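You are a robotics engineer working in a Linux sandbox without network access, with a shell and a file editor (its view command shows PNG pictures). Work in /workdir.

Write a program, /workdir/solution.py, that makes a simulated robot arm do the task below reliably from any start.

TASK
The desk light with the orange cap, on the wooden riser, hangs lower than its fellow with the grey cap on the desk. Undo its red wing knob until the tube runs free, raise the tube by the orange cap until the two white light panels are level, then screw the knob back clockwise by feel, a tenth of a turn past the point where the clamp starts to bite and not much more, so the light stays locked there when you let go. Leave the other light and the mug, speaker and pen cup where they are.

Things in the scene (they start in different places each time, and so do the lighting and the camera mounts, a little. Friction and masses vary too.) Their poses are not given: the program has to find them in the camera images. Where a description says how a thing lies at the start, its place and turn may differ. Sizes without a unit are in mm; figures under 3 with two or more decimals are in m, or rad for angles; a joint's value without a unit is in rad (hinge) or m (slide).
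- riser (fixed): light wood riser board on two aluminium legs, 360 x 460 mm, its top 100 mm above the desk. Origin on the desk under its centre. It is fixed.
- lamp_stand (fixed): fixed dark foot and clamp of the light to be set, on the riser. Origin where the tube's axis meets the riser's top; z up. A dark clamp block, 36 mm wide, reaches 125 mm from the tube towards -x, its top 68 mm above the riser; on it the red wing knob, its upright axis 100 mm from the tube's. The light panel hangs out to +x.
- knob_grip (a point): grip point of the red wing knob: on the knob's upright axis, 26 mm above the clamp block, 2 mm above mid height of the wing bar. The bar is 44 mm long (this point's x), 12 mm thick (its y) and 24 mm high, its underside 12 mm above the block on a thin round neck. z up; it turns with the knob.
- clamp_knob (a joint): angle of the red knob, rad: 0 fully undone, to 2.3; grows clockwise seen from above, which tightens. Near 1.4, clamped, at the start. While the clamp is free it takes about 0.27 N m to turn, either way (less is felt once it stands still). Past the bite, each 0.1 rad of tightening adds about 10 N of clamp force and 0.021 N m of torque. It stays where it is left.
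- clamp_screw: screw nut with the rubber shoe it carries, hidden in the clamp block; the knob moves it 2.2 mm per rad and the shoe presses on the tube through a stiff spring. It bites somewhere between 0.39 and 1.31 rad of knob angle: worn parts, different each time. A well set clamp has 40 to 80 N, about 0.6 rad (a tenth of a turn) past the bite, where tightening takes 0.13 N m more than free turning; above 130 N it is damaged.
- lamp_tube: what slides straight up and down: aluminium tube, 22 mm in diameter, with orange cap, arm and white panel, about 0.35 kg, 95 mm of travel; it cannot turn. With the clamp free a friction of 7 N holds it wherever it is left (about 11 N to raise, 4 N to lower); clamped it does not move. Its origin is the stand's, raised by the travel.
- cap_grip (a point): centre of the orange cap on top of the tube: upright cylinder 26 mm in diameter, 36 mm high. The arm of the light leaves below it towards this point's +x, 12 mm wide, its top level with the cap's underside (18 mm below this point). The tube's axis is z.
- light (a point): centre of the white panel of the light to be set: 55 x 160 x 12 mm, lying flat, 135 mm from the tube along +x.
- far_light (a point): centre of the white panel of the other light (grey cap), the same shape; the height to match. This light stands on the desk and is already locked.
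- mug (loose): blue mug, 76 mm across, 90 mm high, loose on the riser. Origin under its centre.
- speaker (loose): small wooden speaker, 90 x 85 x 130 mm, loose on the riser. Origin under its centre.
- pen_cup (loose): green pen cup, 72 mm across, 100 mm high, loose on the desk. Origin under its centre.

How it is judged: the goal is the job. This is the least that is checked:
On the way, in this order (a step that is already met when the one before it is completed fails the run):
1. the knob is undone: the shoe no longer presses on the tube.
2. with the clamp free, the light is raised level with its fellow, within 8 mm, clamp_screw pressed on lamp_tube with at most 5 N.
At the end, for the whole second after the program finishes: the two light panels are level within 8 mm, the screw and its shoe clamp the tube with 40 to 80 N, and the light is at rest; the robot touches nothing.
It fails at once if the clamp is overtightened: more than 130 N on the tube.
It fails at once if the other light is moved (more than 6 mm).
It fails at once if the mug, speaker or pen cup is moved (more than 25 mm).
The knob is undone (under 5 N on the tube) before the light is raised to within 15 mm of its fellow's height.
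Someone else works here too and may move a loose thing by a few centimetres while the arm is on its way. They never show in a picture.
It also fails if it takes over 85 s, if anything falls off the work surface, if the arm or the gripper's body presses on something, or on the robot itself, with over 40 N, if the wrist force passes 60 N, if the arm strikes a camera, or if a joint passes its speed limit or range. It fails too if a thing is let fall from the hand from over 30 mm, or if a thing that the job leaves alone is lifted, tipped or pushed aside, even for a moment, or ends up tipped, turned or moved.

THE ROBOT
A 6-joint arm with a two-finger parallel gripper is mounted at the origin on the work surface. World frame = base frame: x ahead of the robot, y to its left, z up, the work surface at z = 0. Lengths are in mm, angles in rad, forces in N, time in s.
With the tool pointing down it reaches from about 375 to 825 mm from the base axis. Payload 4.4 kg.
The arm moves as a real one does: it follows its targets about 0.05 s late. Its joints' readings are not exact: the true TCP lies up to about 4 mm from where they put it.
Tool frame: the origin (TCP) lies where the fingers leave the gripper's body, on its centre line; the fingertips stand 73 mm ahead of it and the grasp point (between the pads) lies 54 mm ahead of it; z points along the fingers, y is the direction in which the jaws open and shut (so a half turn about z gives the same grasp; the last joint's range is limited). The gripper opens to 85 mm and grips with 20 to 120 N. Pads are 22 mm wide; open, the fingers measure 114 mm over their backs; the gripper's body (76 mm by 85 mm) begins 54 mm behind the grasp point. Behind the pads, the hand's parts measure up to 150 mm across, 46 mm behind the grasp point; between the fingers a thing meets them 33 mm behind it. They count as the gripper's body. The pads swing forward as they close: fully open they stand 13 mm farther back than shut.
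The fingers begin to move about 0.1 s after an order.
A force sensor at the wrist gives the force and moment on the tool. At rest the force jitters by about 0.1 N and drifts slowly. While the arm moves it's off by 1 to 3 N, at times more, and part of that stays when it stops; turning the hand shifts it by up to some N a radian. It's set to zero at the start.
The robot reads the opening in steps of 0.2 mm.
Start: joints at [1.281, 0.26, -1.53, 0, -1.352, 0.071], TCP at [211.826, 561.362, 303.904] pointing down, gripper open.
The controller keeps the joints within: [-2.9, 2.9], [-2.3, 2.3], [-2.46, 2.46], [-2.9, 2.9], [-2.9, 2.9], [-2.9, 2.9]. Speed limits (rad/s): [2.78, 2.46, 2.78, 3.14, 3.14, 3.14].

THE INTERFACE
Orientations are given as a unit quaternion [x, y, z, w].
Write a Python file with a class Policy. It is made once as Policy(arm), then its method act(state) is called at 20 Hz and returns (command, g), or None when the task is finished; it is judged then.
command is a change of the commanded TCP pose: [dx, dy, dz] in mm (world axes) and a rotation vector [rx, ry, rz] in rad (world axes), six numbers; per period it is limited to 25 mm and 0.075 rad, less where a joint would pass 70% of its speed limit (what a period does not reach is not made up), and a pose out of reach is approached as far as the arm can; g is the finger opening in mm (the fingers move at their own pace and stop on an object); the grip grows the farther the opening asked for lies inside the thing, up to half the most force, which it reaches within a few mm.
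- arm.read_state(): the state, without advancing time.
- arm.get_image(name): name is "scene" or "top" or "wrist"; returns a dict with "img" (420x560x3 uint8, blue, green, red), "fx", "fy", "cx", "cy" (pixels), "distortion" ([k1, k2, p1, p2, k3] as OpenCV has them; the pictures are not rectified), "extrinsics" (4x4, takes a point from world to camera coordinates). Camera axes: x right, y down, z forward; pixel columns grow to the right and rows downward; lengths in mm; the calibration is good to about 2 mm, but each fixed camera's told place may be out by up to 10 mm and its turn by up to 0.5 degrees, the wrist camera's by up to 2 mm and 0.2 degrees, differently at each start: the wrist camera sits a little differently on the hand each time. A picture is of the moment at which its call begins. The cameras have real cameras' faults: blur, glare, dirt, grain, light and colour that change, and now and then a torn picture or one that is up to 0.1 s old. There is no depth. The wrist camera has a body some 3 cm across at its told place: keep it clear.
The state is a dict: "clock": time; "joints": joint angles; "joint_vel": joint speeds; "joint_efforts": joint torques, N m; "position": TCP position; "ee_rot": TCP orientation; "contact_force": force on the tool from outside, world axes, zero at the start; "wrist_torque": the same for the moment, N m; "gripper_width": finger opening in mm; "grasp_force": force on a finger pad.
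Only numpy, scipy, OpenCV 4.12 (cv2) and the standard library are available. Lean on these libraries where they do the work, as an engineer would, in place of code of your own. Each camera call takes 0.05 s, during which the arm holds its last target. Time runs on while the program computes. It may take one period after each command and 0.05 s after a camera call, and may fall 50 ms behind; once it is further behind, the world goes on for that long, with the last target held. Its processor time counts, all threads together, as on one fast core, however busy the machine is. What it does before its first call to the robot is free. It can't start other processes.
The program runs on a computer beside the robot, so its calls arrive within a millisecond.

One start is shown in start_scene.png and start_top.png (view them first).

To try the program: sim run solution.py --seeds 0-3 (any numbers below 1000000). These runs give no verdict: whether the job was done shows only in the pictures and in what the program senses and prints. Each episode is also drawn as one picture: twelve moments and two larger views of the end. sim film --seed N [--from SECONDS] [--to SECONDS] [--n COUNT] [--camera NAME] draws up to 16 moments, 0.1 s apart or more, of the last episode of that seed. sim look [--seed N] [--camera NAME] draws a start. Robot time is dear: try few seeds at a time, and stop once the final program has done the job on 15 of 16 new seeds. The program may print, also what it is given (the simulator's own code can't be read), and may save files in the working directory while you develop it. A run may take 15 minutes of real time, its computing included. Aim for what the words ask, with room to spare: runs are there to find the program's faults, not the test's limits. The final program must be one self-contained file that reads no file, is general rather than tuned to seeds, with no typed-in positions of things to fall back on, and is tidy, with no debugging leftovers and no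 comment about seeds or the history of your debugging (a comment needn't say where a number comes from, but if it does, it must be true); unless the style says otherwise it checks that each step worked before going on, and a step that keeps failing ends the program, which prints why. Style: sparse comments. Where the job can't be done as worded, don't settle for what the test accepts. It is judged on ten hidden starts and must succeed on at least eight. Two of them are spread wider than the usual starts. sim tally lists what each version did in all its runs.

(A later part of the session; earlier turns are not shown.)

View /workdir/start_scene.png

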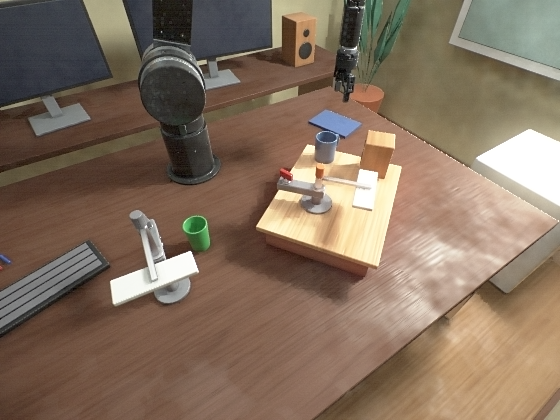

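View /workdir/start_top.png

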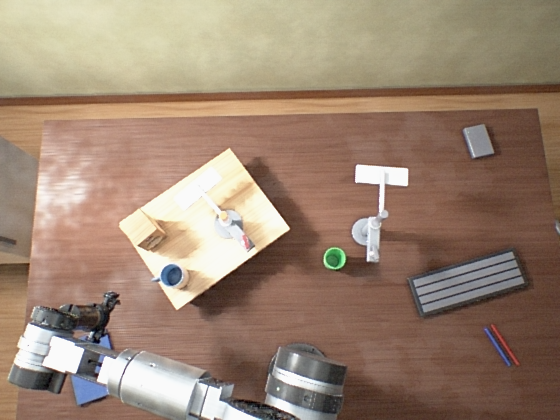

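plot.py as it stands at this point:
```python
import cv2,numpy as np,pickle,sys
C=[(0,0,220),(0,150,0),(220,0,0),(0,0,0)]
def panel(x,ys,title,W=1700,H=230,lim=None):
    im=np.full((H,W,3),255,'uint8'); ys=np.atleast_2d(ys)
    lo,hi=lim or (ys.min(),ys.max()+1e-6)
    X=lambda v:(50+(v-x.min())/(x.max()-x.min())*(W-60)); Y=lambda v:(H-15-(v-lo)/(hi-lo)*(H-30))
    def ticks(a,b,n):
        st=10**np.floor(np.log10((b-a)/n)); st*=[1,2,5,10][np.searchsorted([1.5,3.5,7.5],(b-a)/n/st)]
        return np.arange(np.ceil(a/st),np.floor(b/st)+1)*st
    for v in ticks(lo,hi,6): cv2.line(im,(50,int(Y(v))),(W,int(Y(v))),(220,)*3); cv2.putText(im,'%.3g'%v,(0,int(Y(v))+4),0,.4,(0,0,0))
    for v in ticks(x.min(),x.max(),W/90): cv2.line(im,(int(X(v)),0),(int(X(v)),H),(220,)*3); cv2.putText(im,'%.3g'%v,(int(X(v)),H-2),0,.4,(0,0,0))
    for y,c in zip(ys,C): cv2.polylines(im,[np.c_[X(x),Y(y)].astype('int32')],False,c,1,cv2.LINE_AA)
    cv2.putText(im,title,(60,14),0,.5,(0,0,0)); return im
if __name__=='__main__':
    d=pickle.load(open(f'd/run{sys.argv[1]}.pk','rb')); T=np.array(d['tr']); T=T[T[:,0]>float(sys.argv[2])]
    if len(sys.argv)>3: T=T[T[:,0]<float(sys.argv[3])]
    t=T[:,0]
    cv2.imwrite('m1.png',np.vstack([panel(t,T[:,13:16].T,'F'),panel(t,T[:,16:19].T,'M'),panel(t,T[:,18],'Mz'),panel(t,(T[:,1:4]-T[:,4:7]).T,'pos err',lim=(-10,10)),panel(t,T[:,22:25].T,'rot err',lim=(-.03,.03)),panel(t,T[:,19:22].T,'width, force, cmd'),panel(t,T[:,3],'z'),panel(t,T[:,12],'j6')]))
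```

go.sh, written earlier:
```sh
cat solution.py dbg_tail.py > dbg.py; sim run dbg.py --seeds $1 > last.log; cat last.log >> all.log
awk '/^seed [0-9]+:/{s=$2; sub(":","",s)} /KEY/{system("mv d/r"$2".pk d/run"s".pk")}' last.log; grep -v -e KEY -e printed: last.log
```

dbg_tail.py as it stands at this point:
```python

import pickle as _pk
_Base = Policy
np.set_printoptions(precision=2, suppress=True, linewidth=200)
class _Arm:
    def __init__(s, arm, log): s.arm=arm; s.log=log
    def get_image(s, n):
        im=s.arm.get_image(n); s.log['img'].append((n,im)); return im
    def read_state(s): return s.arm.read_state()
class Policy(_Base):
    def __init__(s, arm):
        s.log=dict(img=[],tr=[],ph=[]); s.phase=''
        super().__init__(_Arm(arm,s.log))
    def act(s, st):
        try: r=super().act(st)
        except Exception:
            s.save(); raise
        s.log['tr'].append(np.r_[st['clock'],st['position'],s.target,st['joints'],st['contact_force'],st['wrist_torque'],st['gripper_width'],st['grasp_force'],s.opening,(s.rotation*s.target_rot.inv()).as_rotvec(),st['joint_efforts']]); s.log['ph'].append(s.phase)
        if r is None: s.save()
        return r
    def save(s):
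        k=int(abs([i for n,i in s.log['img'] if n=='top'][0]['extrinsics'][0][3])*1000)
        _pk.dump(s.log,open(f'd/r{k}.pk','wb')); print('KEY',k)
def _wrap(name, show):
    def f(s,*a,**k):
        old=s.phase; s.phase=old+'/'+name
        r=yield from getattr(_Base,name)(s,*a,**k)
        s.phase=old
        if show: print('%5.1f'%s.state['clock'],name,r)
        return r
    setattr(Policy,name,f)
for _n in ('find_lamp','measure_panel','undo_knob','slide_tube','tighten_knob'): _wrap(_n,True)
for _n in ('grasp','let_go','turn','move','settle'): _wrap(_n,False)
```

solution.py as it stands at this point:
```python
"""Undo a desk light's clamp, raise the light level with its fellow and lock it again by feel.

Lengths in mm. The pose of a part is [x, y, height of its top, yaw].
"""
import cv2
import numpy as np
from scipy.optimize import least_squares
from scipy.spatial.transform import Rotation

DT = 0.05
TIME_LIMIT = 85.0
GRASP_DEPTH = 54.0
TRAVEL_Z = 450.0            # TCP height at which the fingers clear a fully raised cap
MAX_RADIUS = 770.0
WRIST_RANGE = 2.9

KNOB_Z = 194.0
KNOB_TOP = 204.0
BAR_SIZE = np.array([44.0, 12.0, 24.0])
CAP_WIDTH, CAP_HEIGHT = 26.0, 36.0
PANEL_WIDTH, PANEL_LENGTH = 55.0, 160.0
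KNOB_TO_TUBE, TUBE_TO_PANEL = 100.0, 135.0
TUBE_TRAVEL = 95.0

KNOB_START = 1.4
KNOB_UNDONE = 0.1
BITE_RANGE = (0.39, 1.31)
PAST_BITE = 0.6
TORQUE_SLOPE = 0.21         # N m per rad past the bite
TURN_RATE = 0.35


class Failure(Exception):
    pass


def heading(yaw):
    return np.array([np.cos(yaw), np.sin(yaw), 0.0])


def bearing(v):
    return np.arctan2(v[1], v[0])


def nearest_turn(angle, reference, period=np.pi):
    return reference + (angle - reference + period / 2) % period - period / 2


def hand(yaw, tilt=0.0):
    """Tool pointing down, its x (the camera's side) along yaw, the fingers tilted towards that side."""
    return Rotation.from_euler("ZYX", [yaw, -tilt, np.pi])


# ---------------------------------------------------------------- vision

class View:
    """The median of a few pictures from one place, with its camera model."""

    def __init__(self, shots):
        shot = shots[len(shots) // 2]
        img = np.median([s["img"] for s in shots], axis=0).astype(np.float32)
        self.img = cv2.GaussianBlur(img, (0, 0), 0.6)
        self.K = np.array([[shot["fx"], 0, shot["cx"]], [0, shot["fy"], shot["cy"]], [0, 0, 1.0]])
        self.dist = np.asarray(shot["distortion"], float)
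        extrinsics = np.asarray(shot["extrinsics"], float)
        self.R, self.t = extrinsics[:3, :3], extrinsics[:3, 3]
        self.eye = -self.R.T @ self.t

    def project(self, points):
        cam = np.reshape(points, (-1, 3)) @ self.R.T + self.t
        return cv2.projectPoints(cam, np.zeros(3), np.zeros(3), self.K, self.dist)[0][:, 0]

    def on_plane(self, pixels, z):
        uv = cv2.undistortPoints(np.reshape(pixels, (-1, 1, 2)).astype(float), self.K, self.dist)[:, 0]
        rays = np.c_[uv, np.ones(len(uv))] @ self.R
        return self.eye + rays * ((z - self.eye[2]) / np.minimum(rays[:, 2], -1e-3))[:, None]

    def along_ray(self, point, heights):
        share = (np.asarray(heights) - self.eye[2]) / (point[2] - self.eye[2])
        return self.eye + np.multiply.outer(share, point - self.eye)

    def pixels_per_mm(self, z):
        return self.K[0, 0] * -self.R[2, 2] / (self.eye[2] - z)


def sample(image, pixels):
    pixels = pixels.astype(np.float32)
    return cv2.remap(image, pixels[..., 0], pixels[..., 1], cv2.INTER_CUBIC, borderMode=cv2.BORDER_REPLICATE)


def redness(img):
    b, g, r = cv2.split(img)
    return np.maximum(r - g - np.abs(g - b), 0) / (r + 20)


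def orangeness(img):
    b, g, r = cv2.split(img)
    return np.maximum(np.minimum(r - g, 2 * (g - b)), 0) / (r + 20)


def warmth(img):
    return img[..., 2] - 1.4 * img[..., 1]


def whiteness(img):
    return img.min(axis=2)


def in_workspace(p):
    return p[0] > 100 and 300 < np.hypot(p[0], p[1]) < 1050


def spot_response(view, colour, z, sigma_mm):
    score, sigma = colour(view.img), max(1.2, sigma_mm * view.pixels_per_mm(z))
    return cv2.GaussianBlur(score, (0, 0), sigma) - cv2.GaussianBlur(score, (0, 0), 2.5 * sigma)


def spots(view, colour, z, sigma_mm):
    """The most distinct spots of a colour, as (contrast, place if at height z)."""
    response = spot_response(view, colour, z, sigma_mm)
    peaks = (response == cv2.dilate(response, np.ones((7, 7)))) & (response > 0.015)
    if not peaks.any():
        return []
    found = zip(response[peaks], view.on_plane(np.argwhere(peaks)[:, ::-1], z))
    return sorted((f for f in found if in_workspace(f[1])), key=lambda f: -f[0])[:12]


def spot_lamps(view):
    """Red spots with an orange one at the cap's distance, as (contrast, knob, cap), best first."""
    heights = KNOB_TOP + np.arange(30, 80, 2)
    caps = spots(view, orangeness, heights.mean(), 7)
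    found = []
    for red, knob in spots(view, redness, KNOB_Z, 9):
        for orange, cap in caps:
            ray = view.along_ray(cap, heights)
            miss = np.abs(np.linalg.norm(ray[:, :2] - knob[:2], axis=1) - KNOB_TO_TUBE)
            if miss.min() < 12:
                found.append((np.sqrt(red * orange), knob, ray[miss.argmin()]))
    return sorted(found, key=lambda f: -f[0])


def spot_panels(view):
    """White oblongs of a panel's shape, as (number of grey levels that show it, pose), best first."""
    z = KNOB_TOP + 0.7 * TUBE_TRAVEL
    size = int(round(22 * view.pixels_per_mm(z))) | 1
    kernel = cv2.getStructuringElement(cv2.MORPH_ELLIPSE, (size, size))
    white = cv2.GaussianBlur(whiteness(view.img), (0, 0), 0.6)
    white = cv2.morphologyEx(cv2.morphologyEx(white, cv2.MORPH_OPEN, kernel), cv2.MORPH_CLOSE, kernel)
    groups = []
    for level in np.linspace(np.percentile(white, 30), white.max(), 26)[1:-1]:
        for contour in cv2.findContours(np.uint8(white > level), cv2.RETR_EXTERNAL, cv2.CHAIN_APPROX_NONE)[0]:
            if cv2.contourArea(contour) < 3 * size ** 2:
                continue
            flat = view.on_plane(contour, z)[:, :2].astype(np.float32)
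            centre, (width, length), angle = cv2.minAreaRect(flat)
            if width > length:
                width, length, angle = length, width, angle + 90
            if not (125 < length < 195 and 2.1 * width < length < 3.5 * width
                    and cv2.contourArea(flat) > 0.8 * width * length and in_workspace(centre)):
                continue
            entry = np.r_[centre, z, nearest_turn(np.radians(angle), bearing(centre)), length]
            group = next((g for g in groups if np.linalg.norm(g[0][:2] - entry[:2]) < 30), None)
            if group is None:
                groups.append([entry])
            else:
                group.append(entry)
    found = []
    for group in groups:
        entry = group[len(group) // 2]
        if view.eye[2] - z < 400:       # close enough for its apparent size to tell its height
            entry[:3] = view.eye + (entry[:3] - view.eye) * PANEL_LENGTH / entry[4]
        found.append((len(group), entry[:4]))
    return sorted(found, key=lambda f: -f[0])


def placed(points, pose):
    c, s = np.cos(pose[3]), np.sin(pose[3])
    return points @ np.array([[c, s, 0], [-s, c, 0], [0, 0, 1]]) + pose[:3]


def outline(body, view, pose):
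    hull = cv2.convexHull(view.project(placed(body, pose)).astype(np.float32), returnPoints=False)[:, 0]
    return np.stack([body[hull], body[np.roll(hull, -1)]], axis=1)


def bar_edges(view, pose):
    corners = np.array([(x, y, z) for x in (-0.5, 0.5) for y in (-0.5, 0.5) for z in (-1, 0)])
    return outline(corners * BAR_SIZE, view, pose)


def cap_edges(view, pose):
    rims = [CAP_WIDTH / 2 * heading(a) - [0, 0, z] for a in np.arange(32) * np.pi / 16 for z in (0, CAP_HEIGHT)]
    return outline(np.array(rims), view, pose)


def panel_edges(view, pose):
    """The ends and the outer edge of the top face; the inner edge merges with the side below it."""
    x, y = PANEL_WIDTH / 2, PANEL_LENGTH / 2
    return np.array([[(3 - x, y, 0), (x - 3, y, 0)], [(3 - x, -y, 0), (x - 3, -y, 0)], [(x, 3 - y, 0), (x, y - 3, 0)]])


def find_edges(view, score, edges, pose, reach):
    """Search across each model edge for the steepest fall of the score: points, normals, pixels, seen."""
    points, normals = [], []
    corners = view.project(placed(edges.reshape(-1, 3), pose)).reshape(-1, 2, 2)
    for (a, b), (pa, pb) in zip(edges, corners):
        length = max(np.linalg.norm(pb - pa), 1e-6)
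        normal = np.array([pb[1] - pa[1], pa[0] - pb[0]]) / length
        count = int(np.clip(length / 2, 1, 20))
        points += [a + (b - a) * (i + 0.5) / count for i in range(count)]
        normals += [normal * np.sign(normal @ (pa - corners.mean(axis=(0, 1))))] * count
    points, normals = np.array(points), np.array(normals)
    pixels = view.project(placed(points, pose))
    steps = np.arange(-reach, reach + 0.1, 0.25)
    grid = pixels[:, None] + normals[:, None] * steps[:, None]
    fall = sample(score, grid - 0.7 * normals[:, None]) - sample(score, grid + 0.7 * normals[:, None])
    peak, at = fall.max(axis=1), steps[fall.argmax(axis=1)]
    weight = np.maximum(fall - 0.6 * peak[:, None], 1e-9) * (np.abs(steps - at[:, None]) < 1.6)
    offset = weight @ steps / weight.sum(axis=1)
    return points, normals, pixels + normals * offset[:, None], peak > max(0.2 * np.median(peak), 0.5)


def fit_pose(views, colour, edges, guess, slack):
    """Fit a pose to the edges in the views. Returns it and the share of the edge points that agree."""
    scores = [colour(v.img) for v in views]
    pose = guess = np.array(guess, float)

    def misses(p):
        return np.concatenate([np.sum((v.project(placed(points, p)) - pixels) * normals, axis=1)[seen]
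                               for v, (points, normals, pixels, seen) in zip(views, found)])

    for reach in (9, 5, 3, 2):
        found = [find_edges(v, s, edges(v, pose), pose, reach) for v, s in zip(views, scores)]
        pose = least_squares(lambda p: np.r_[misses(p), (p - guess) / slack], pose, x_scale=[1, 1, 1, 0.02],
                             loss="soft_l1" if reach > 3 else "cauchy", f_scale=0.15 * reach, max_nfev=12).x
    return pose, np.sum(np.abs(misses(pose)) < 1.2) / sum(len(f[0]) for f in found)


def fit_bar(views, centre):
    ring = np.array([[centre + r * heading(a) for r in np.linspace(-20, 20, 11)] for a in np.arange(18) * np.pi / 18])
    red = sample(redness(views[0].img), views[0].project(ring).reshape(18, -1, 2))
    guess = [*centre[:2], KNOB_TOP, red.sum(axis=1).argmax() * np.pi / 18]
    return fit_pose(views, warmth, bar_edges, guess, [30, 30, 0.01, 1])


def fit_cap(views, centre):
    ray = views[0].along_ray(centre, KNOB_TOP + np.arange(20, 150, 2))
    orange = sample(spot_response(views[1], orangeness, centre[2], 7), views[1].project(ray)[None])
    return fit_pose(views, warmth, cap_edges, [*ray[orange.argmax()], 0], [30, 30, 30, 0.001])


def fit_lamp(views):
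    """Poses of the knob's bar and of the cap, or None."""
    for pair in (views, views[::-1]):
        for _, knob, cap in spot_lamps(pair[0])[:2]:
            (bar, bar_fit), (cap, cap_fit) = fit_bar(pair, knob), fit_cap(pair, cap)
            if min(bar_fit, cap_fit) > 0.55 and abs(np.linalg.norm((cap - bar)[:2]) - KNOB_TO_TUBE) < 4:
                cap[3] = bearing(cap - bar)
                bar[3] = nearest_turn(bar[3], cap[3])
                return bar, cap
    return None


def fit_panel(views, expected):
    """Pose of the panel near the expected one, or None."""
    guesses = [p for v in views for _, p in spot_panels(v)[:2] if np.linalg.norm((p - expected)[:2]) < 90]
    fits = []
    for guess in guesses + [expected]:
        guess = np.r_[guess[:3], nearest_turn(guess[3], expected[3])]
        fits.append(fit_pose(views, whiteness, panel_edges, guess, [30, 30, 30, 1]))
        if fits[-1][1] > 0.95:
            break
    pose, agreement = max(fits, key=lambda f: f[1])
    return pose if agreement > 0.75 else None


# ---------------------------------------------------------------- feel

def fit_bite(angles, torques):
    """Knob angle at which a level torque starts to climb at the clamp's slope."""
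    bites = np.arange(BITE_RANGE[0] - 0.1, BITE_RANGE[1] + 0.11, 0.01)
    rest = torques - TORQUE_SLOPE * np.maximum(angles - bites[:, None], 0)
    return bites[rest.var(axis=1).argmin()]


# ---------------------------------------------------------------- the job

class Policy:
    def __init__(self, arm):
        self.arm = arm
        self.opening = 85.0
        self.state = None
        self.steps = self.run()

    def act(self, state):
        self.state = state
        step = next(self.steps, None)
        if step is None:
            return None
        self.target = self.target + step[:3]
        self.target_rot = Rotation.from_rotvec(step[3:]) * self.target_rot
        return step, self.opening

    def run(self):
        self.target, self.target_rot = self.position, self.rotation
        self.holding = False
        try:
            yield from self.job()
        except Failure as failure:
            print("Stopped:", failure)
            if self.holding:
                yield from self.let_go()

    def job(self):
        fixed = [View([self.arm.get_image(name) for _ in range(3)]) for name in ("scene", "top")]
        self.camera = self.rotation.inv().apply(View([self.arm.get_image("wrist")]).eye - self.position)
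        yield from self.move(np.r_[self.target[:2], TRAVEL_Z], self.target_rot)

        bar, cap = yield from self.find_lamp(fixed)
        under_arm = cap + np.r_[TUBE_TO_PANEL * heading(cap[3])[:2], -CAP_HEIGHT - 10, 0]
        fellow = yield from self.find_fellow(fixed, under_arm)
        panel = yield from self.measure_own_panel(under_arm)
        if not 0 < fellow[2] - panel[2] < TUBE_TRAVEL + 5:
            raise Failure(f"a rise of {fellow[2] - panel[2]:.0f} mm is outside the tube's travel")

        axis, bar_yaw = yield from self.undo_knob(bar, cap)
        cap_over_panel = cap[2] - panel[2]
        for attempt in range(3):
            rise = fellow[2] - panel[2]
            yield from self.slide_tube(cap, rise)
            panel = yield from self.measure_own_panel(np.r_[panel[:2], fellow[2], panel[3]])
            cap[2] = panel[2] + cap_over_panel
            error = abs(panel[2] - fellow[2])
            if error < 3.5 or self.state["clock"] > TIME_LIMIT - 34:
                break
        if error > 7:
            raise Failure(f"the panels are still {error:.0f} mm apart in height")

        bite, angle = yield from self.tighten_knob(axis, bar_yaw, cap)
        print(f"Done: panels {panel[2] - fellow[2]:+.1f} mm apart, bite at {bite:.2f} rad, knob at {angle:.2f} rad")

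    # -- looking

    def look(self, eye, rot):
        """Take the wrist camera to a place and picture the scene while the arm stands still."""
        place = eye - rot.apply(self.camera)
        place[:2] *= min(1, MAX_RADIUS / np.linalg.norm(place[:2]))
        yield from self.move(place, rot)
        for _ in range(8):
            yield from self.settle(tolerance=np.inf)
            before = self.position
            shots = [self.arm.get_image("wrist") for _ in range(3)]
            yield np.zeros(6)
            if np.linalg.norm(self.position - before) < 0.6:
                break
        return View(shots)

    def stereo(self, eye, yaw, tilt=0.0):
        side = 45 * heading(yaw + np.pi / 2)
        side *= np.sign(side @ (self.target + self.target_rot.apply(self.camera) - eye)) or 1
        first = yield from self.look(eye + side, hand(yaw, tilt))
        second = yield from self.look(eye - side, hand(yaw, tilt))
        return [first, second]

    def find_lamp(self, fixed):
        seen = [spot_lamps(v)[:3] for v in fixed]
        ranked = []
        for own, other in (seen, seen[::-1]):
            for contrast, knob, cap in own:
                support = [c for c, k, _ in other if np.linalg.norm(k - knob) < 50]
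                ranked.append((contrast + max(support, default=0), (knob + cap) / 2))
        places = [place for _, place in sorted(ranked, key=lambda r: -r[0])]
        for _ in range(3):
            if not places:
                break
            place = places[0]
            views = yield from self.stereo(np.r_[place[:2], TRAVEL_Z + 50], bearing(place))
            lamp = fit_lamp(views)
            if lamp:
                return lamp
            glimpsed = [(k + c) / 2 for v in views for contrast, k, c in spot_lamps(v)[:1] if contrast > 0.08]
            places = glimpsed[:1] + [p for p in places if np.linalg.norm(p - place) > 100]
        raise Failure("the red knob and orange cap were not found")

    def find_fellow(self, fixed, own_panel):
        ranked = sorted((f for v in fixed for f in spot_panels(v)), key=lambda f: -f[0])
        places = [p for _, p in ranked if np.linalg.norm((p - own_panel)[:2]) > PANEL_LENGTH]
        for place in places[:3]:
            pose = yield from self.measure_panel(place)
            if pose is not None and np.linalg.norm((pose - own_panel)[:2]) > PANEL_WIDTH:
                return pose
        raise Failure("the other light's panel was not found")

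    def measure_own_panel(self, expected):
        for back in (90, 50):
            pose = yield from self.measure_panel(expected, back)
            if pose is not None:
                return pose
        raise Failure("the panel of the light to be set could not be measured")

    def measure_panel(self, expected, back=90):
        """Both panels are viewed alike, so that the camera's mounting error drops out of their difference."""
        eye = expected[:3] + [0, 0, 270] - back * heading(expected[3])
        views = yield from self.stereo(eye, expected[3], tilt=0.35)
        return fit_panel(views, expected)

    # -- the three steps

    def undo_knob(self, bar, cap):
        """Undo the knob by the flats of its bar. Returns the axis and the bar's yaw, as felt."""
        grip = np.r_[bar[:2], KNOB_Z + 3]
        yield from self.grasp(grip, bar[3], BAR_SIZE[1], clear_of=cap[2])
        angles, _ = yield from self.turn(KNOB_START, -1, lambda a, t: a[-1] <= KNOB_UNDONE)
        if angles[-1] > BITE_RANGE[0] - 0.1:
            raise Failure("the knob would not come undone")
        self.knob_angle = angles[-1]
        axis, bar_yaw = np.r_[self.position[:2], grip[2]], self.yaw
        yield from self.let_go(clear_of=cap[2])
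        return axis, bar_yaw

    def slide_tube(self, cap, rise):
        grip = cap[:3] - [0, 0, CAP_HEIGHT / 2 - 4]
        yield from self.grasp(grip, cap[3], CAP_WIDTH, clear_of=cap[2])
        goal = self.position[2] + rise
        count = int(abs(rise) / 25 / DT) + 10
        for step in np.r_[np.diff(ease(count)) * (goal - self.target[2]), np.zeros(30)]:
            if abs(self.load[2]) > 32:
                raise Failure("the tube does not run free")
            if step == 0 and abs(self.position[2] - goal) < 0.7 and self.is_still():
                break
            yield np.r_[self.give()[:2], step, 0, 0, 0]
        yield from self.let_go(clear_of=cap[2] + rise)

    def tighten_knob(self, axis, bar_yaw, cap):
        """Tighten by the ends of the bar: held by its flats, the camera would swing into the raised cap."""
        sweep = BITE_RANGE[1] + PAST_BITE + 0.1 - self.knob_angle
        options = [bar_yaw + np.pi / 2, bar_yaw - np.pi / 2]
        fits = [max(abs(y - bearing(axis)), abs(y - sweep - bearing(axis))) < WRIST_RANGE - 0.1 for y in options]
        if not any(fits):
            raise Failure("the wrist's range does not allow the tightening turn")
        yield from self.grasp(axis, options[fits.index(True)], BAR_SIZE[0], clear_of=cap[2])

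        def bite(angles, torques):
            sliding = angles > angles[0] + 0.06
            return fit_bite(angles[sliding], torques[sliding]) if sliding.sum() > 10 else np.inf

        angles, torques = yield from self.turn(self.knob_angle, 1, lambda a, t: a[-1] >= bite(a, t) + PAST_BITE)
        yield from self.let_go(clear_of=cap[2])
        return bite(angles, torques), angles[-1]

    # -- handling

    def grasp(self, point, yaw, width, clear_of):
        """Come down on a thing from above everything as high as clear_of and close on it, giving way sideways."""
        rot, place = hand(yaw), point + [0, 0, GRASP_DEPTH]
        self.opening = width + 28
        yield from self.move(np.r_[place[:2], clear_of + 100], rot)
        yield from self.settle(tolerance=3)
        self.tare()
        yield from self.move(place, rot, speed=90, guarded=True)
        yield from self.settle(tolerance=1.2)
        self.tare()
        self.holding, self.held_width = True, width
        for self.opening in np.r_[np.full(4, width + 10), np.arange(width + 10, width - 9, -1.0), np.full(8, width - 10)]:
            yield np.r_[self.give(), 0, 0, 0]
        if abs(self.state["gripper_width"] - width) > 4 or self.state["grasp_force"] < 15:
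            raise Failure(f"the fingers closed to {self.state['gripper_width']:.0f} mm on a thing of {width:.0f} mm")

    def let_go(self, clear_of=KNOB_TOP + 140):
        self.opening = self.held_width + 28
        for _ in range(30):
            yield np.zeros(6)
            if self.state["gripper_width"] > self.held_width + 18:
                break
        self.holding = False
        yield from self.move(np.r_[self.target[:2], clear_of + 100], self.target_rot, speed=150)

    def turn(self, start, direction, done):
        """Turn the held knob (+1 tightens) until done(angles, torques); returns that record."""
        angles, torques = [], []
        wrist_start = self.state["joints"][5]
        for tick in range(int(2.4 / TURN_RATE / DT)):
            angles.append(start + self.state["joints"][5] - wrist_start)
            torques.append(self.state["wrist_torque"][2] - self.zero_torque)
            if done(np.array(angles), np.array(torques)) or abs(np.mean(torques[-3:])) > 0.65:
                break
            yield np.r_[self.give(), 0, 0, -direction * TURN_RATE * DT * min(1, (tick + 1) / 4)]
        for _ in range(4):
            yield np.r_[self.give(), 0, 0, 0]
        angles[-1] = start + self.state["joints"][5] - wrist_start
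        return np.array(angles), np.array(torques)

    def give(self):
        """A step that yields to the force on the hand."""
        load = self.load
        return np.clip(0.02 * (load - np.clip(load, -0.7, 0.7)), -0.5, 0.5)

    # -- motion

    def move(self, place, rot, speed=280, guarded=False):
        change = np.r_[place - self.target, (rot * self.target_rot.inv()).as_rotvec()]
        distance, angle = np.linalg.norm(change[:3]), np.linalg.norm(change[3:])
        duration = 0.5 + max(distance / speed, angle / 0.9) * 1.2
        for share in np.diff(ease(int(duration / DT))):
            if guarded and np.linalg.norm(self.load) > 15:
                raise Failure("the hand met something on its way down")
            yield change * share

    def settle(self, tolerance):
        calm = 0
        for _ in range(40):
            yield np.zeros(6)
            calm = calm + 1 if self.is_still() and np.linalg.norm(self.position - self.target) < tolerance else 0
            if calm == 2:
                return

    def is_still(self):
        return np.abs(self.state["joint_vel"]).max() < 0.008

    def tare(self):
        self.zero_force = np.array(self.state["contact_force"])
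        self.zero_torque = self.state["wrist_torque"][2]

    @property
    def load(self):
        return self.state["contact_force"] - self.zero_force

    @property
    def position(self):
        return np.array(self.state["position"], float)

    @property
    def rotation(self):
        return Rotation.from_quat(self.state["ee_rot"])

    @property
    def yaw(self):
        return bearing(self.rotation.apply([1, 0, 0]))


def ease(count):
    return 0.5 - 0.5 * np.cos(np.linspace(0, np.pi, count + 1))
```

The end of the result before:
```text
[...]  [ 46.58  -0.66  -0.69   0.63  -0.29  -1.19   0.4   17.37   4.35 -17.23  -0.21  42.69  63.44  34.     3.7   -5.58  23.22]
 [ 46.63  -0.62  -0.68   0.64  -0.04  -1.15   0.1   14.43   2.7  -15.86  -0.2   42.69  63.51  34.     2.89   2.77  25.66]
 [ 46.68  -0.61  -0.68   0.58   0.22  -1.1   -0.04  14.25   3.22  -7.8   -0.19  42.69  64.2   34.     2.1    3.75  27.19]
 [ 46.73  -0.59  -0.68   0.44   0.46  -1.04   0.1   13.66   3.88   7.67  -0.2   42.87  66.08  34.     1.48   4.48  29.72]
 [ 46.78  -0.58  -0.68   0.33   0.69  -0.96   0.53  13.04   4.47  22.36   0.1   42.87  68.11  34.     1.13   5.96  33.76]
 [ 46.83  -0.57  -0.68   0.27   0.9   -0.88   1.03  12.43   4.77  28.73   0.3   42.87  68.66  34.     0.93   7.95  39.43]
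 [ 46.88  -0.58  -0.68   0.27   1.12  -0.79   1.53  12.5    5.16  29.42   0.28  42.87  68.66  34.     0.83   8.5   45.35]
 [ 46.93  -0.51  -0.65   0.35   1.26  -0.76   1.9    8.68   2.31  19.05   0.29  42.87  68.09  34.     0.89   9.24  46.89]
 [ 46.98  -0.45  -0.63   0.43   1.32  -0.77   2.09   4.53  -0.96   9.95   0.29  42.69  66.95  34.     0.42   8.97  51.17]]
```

```bash
cd /workdir; sim film --seed 8 --from 17.9 --to 19.0 --n 4 --camera wrist; sim film --seed 8 --from 45 --to 51.5 --n 4 --camera wrist; ls -t pics | head -2
```

```text
picture: /workdir/pics/part_0_8.png
picture: /workdir/pics/part_1_8.png
part_1_8.png
part_0_8.png
```

View /workdir/pics/part_0_8.png

View /workdir/pics/part_1_8.png

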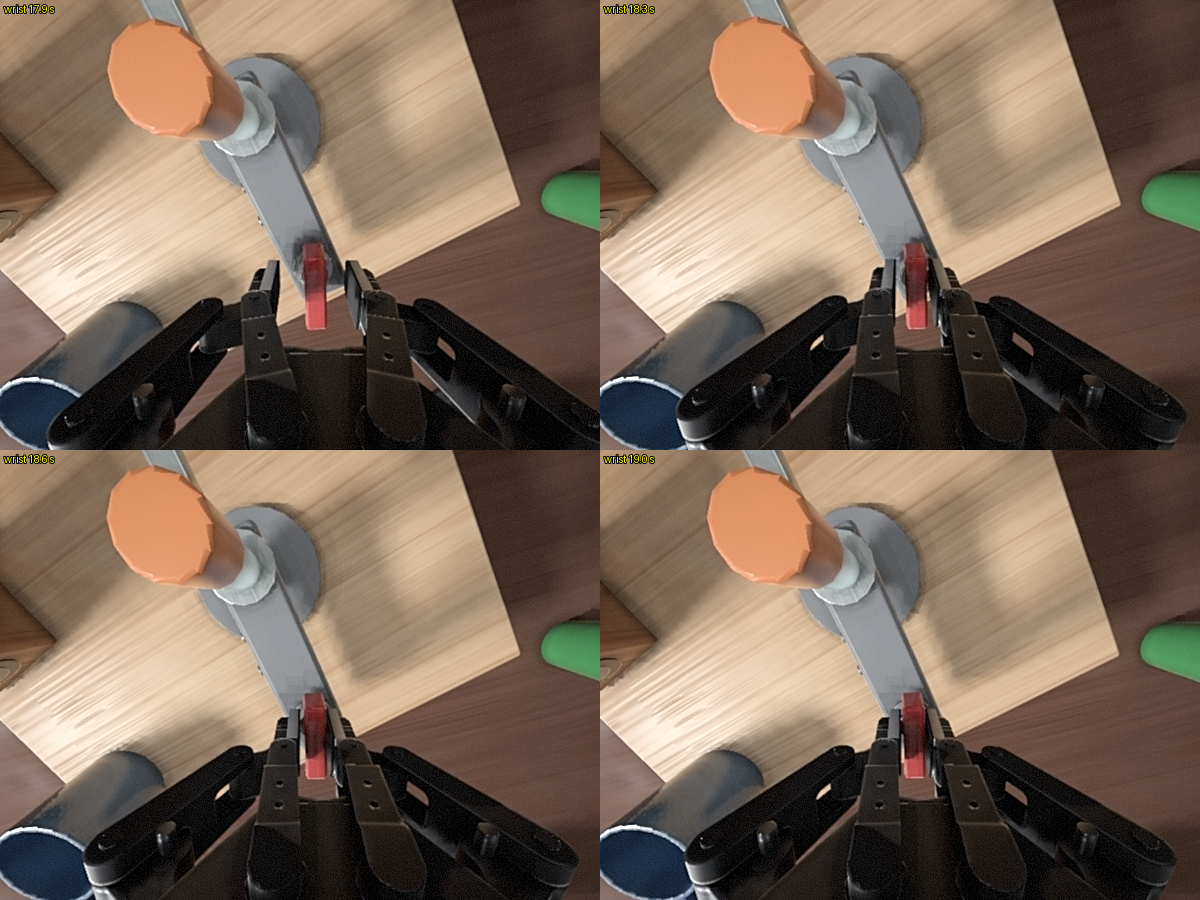

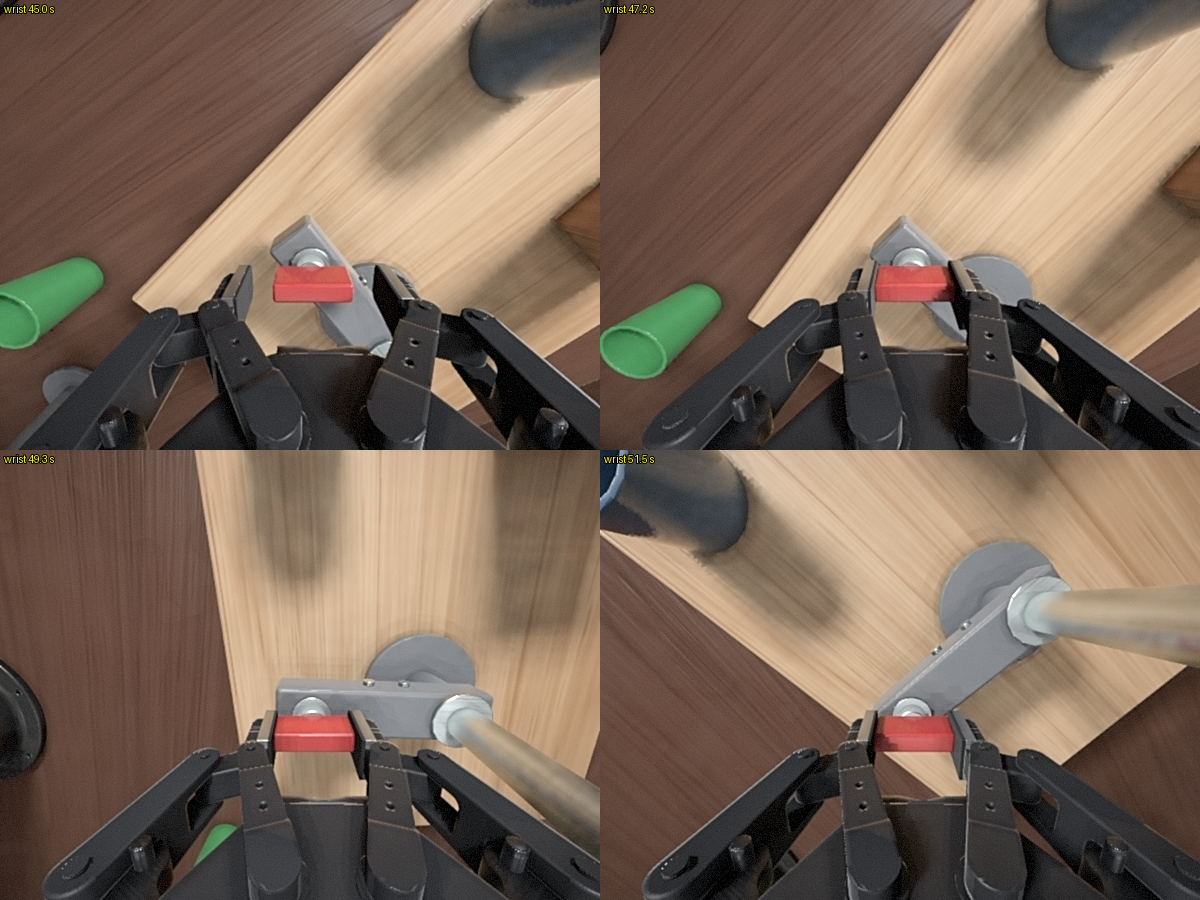

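```bash
cd /workdir; python3 - <<'E'
s=open('solution.py').read()
def between(a,b,new):
    global s
    i=s.index(a); j=s.index(b,i); s=s[:i]+new+s[j:]
def rep(a,b):
    global s
    assert s.count(a)==1,a
    s=s.replace(a,b)
rep("""TURN_RATE = 0.35
""","""TURN_RATE = 0.35
TURN_LAG = 0.03             # how far the knob runs on after the order to stop
MAX_TORQUE = 0.65
GRIP_FORCE = 34.0
JAW_GAP = 24.0
""")
rep("""    for red, knob in spots(view, redness, KNOB_Z, 9):
""","""    for red, knob in spots(view, redness, KNOB_Z, 9) or spots(view, redness, KNOB_Z, 5):
""") if 0 else None
between("def fit_bite","# ---------------------------------------------------------------- the job",'''def sliding(record):
    """The rows [angle, torque] of a turn after the grip has taken up its slack."""
    record = np.array(record)
    return record[np.abs(record[:, 0] - record[0, 0]) > 0.07]


def fit_bite(records):
    """Knob angle at which each turn's level torque starts to climb at the clamp's slope."""
    bites = np.arange(BITE_RANGE[0] - 0.1, BITE_RANGE[1] + 0.1, 0.01)
    cost = np.zeros(len(bites))
    for rows in map(sliding, records):
        if len(rows):
            cost += len(rows) * np.var(rows[:, 1] - TORQUE_SLOPE * np.maximum(rows[:, 0] - bites[:, None], 0), axis=1)
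    return bites[cost.argmin()]


''')
between("    def run(self):","    # -- looking",'''    def run(self):
        self.target, self.target_rot = self.position, self.rotation
        try:
            yield from self.job()
        except Failure as failure:
            print("Stopped:", failure)

    def job(self):
        fixed = [View([self.arm.get_image(name) for _ in range(3)]) for name in ("scene", "top")]
        self.camera = self.rotation.inv().apply(View([self.arm.get_image("wrist")]).eye - self.position)
        yield from self.move(np.r_[self.target[:2], TRAVEL_Z], self.target_rot)

        bar, cap = yield from self.find_lamp(fixed)
        panel = cap + np.r_[TUBE_TO_PANEL * heading(cap[3])[:2], -CAP_HEIGHT - 10, 0]
        fellow = yield from self.find_fellow(fixed, panel)
        panel = yield from self.measure_own_panel(panel)
        if not 0 < fellow[2] - panel[2] < TUBE_TRAVEL + 5:
            raise Failure(f"a rise of {fellow[2] - panel[2]:.0f} mm is outside the tube's travel")

        knob, undoing = yield from self.undo_knob(bar, cap)

        cap_over_panel = cap[2] - panel[2]
        for _ in range(3):
            yield from self.slide_tube(cap, fellow[2] - panel[2])
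            panel = yield from self.measure_own_panel(np.r_[panel[:2], fellow[2], panel[3]])
            cap[2] = panel[2] + cap_over_panel
            if abs(panel[2] - fellow[2]) < 3.5 or self.time_left < 38:
                break
        if abs(panel[2] - fellow[2]) > LEVEL_TOLERANCE:
            raise Failure(f"the raised panel stays {panel[2] - fellow[2]:+.0f} mm off its fellow")

        past_bite, extra_torque = yield from self.tighten_knob(knob, undoing, cap)

        if self.time_left > 12:
            panel = yield from self.measure_own_panel(panel)
        if abs(panel[2] - fellow[2]) > LEVEL_TOLERANCE:
            raise Failure(f"the panel has slipped to {panel[2] - fellow[2]:+.0f} mm off its fellow")
        print(f"Done: panel {panel[2] - fellow[2]:+.1f} mm off its fellow, knob {past_bite:.2f} rad past the bite, "
              f"{extra_torque:.3f} N m above free turning")

''')
rep("TUBE_TRAVEL = 95.0\n","TUBE_TRAVEL = 95.0\nLEVEL_TOLERANCE = 7.0\n")
between("    def find_lamp","    def find_fellow",'''    def find_lamp(self, views):
        """Look closely at the likeliest place; after a miss, look over the arm's reach from high up as well."""
        tried = []
        for attempt in range(3):
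            place = likeliest_lamp(views, tried)
            if place is not None:
                close = yield from self.stereo(np.r_[place[:2], TRAVEL_Z + 50], bearing(place))
                lamp = fit_lamp(close)
                if lamp:
                    return lamp
                tried.append(place)
                views = views + close
            if attempt == 0:
                views = views + [(yield from self.look(np.array([450.0, 0, 680]), hand(0, 0.25)))]
        raise Failure("the red knob and orange cap were not found")

''')
rep('''def spot_panels(view):''','''def likeliest_lamp(views, tried):
    """The untried place between knob and cap that the views support best, or None."""
    seen = [spot_lamps(v)[:4] for v in views]
    best, best_support = None, 0
    for _, knob, cap in sum(seen, []):
        place = (knob + cap) / 2
        support = sum(max((c for c, k, _ in lamps if np.linalg.norm(k - knob) < 50), default=0) for lamps in seen)
        if support > best_support and all(np.linalg.norm((place - p)[:2]) > 30 for p in tried):
            best, best_support = place, support
    return best


def spot_panels(view):''')
rep("""            if miss.min() < 12:
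""","""            if miss.min() < 12 and max(np.hypot(*knob[:2]), np.hypot(*cap[:2])) < REACH:
""")
rep("MAX_RADIUS = 770.0\n","REACH = 825.0\nVIEW_REACH = 770.0\n")
rep("MAX_RADIUS /","VIEW_REACH /")
between("    def undo_knob","    # -- motion",'''    def undo_knob(self, bar, cap):
        """Returns the hand's [grip point, yaw] on the undone knob and the record of the turn.

        The bar is held by its ends: held by its flats, the camera would swing into the raised cap.
        """
        turns = np.array([KNOB_START - KNOB_UNDONE, KNOB_START - KNOB_LIMIT])
        yaws = [y for y in (bar[3] + np.pi / 2, bar[3] - np.pi / 2)
                if np.abs(y + turns - bearing(bar)).max() < WRIST_RANGE - 0.1]
        if not yaws:
            raise Failure("the wrist's range does not allow the turns")
        yield from self.grasp(np.r_[bar[:2], KNOB_GRIP_Z], yaws[0], BAR_SIZE[0], cap[2])
        record = yield from self.turn(KNOB_START, -1, lambda _: KNOB_UNDONE)
        knob = np.r_[self.position[:2], KNOB_GRIP_Z, bearing(self.rotation.apply([1, 0, 0]))]
        yield from self.let_go(BAR_SIZE[0], cap[2])
        if record[-1][0] > BITE_RANGE[0] - 0.1:
            raise Failure(f"the knob jammed at {record[-1][0]:.2f} rad before it was undone")
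        return knob, record

    def slide_tube(self, cap, rise):
        yield from self.grasp(cap[:3] - [0, 0, CAP_HEIGHT / 2 - 4], cap[3], CAP_WIDTH, cap[2])
        goal = self.position[2] + rise
        steps = np.diff(ease(int(abs(rise) / 25 / DT) + 10)) * (goal - self.target[2])
        for step in np.r_[steps, np.zeros(20)]:
            bound = abs(self.load[2]) > 30
            if bound or (step == 0 and abs(self.position[2] - goal) < 1.2 and self.is_still()):
                break
            yield np.r_[self.give()[:2], step, 0, 0, 0]
        stuck = bound and abs(self.position[2] - goal) > LEVEL_TOLERANCE
        yield from self.let_go(CAP_WIDTH, cap[2] + max(rise, 0))
        if stuck:
            raise Failure("the tube does not run free")

    def tighten_knob(self, knob, undoing, cap):
        """Returns the turn past the bite and the torque gained over free turning."""
        yield from self.grasp(knob[:3], knob[3], BAR_SIZE[0], cap[2])
        record = yield from self.turn(undoing[-1][0], 1, lambda so_far: fit_bite([undoing, so_far]) + PAST_BITE)
        yield from self.let_go(BAR_SIZE[0], cap[2])
        bite, rows = fit_bite([undoing, record]), sliding(record)
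        past_bite, free = record[-1][0] - bite, rows[rows[:, 0] < bite, 1]
        if past_bite < PAST_BITE - 0.15 or not len(free):
            raise Failure(f"the knob jammed at {record[-1][0]:.2f} rad while being tightened")
        extra_torque = np.mean(rows[-6:-1, 1]) - np.mean(free)
        if extra_torque < 0.5 * TORQUE_SLOPE * PAST_BITE:
            raise Failure(f"the clamp did not bite: only {extra_torque:.2f} N m above free turning")
        return past_bite, extra_torque

    # -- handling

    def grasp(self, point, yaw, width, cap_top):
        """Come down on a thing from above the cap and close on it."""
        rot, place = hand(yaw), point + [0, 0, GRASP_DEPTH]
        self.opening = width + JAW_GAP
        yield from self.move(np.r_[place[:2], cap_top + HOVER], rot)
        for _ in range(2):
            yield from self.settle(tolerance=3)
            self.tare()
            if (yield from self.move(place, rot, speed=100, guarded=True)):
                yield from self.settle(tolerance=1.5)
                if (yield from self.close_on(width)):
                    return
            yield from self.let_go(width, cap_top)
        raise Failure(f"no grip on the {width:.0f} mm wide part at {point.round()}")

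    def close_on(self, width):
        """Close slowly to the grip force, pausing while the arm gives way to a one-sided push."""
        self.tare()
        self.opening = width + 9
        for tick in range(100):
            grip, pushed = self.state["grasp_force"], np.linalg.norm(self.load) > 12
            if grip > GRIP_FORCE and not pushed or self.opening < width - 8:
                break
            if tick > 2 and not pushed:
                self.opening -= 0.15 if grip > 1 else 0.4
            yield np.r_[self.give(), 0, 0, 0]
        return abs(self.state["gripper_width"] - width) < 4 and self.state["grasp_force"] > GRIP_FORCE / 2

    def let_go(self, width, cap_top):
        self.opening = width + JAW_GAP
        for _ in range(30):
            yield np.zeros(6)
            if self.state["gripper_width"] > width + JAW_GAP / 2:
                break
        yield from self.move(np.r_[self.target[:2], cap_top + HOVER], self.target_rot, speed=150)

    def turn(self, start, direction, goal):
        """Turn the held knob (+1 tightens) to the angle goal(record); returns the record of [angle, torque]."""
        offset = start - self.state["joints"][5]

        def reading():
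            return self.state["joints"][5] + offset, self.state["wrist_torque"][2] - self.zero_torque

        record = [reading()]
        for tick in range(int(KNOB_LIMIT / TURN_RATE / DT)):
            left = direction * (min(goal(record), KNOB_LIMIT) - record[-1][0])
            if left < TURN_LAG or abs(record[-1][1]) > MAX_TORQUE:
                break
            yield np.r_[self.give(), 0, 0, -direction * TURN_RATE * DT * min(1, (tick + 1) / 4)]
            record.append(reading())
        for _ in range(4):
            yield np.r_[self.give(), 0, 0, 0]
        record[-1] = (reading()[0], record[-1][1])
        return record

    def give(self):
        """A step that yields to the load and drains the servo error, which would wind up against a rigid part."""
        excess = self.load - np.clip(self.load, -3, 3)
        return np.clip(0.03 * excess - 0.1 * (self.target - self.position), -0.5, 0.5)

''')
rep("KNOB_UNDONE = 0.1\n","KNOB_UNDONE = 0.1\nKNOB_LIMIT = 2.05\n")
rep("KNOB_TOP = 204.0\n","KNOB_TOP = 204.0\nKNOB_GRIP_Z = KNOB_Z + 4\n")
rep("REACH = 825.0\n","HOVER = 100.0               # TCP height over the cap for moves around the light\nREACH = 825.0\n")
rep("""                raise Failure("the hand met something on its way down")
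            yield change * share
""","""                return False
            yield change * share
        return True
""")
rep('''speed=280, guarded=False):
''','''speed=280, guarded=False):
        """Move in a straight line; a guarded move gives up, returning False, when it meets something."""
''')
between("    @property\n    def yaw","\n\ndef ease",'''    @property
    def time_left(self):
        return TIME_LIMIT - self.state["clock"]
''')
e=s[s.index("\n\ndef ease"):]; s=s[:s.index("\n\ndef ease")]
rep("\n\n# ---------------------------------------------------------------- vision",e+"\n\n# ---------------------------------------------------------------- vision")
open('solution.py','w').write(s)
s=open('dbg_tail.py').read()
s=s.replace("        if show: print('%5.1f'%s.state['clock'],name,r)","""        if name=='turn':
            s.log.setdefault('turns',[]).append(r); q=sliding(r); b=fit_bite([r]); A=np.c_[np.ones(len(q)),np.maximum(q[:,0]-b,0)]
            print('      turn end %.2f bite %.2f'%(r[-1][0],b),'level,slope',np.linalg.lstsq(A,q[:,1],rcond=None)[0].round(3).tolist(),'grip %.0f'%s.state['grasp_force'])
        if show: print('%5.1f'%s.state['clock'],name,r[0] if name=='undo_knob' else r if name!='tighten_knob' else '')""")
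open('dbg_tail.py','w').write(s)
E
sh go.sh 5,13; python3 plot.py 5 14
```

View /workdir/m1.png

```text
seed 5: ran (34.28 s, 0.28 s of it while the program computed)
  peaks (forces smoothed over 0.04 s; joint_speed as a share of its limit): {'wrist_N': 25.75, 'joint_speed': 0.36}
      5.6 find_lamp (array([463.47, 224.67, 204.  ,  -1.08]), array([542.61, 162.77, 257.01,  -0.66]))
      9.2 measure_panel [ 647.4  -249.27  274.96   -0.22]
     13.5 measure_panel [648.48  78.33 212.81  -0.66]
    Stopped: no grip on the 44 mm wide part at [463. 225. 198.]
seed 13: ran (67.51 s, 0.41 s of it while the program computed)
  peaks (forces smoothed over 0.04 s; joint_speed as a share of its limit): {'wrist_N': 23.89, 'joint_speed': 0.43}
      5.5 find_lamp (array([489.49, 332.34, 204.  ,  -1.03]), array([568.68, 270.18, 254.79,  -0.67]))
     10.0 measure_panel [ 776.79 -159.19  279.34    0.25]
     15.2 measure_panel [673.64 186.83 209.49  -0.66]
          turn end 0.10 bite 0.43 level,slope [-0.269, 0.202] grip 23
     30.2 undo_knob [487.91 333.27 198.     1.83]
     41.8 slide_tube None
     45.0 measure_panel [673.63 186.63 278.93  -0.66]
          turn end 1.00 bite 0.36 level,slope [0.301, 0.21] grip 26
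     61.5 tighten_knob 
     66.1 measure_panel [673.65 186.59 278.94  -0.66]
    Done: panel -0.4 mm off its fellow, knob 0.60 rad past the bite, 0.119 N m above free turning
seed 5 drawn, picture: /workdir/pics/film_35_5.png
seed 13 drawn, picture: /workdir/pics/film_35_13.png
2 run
```

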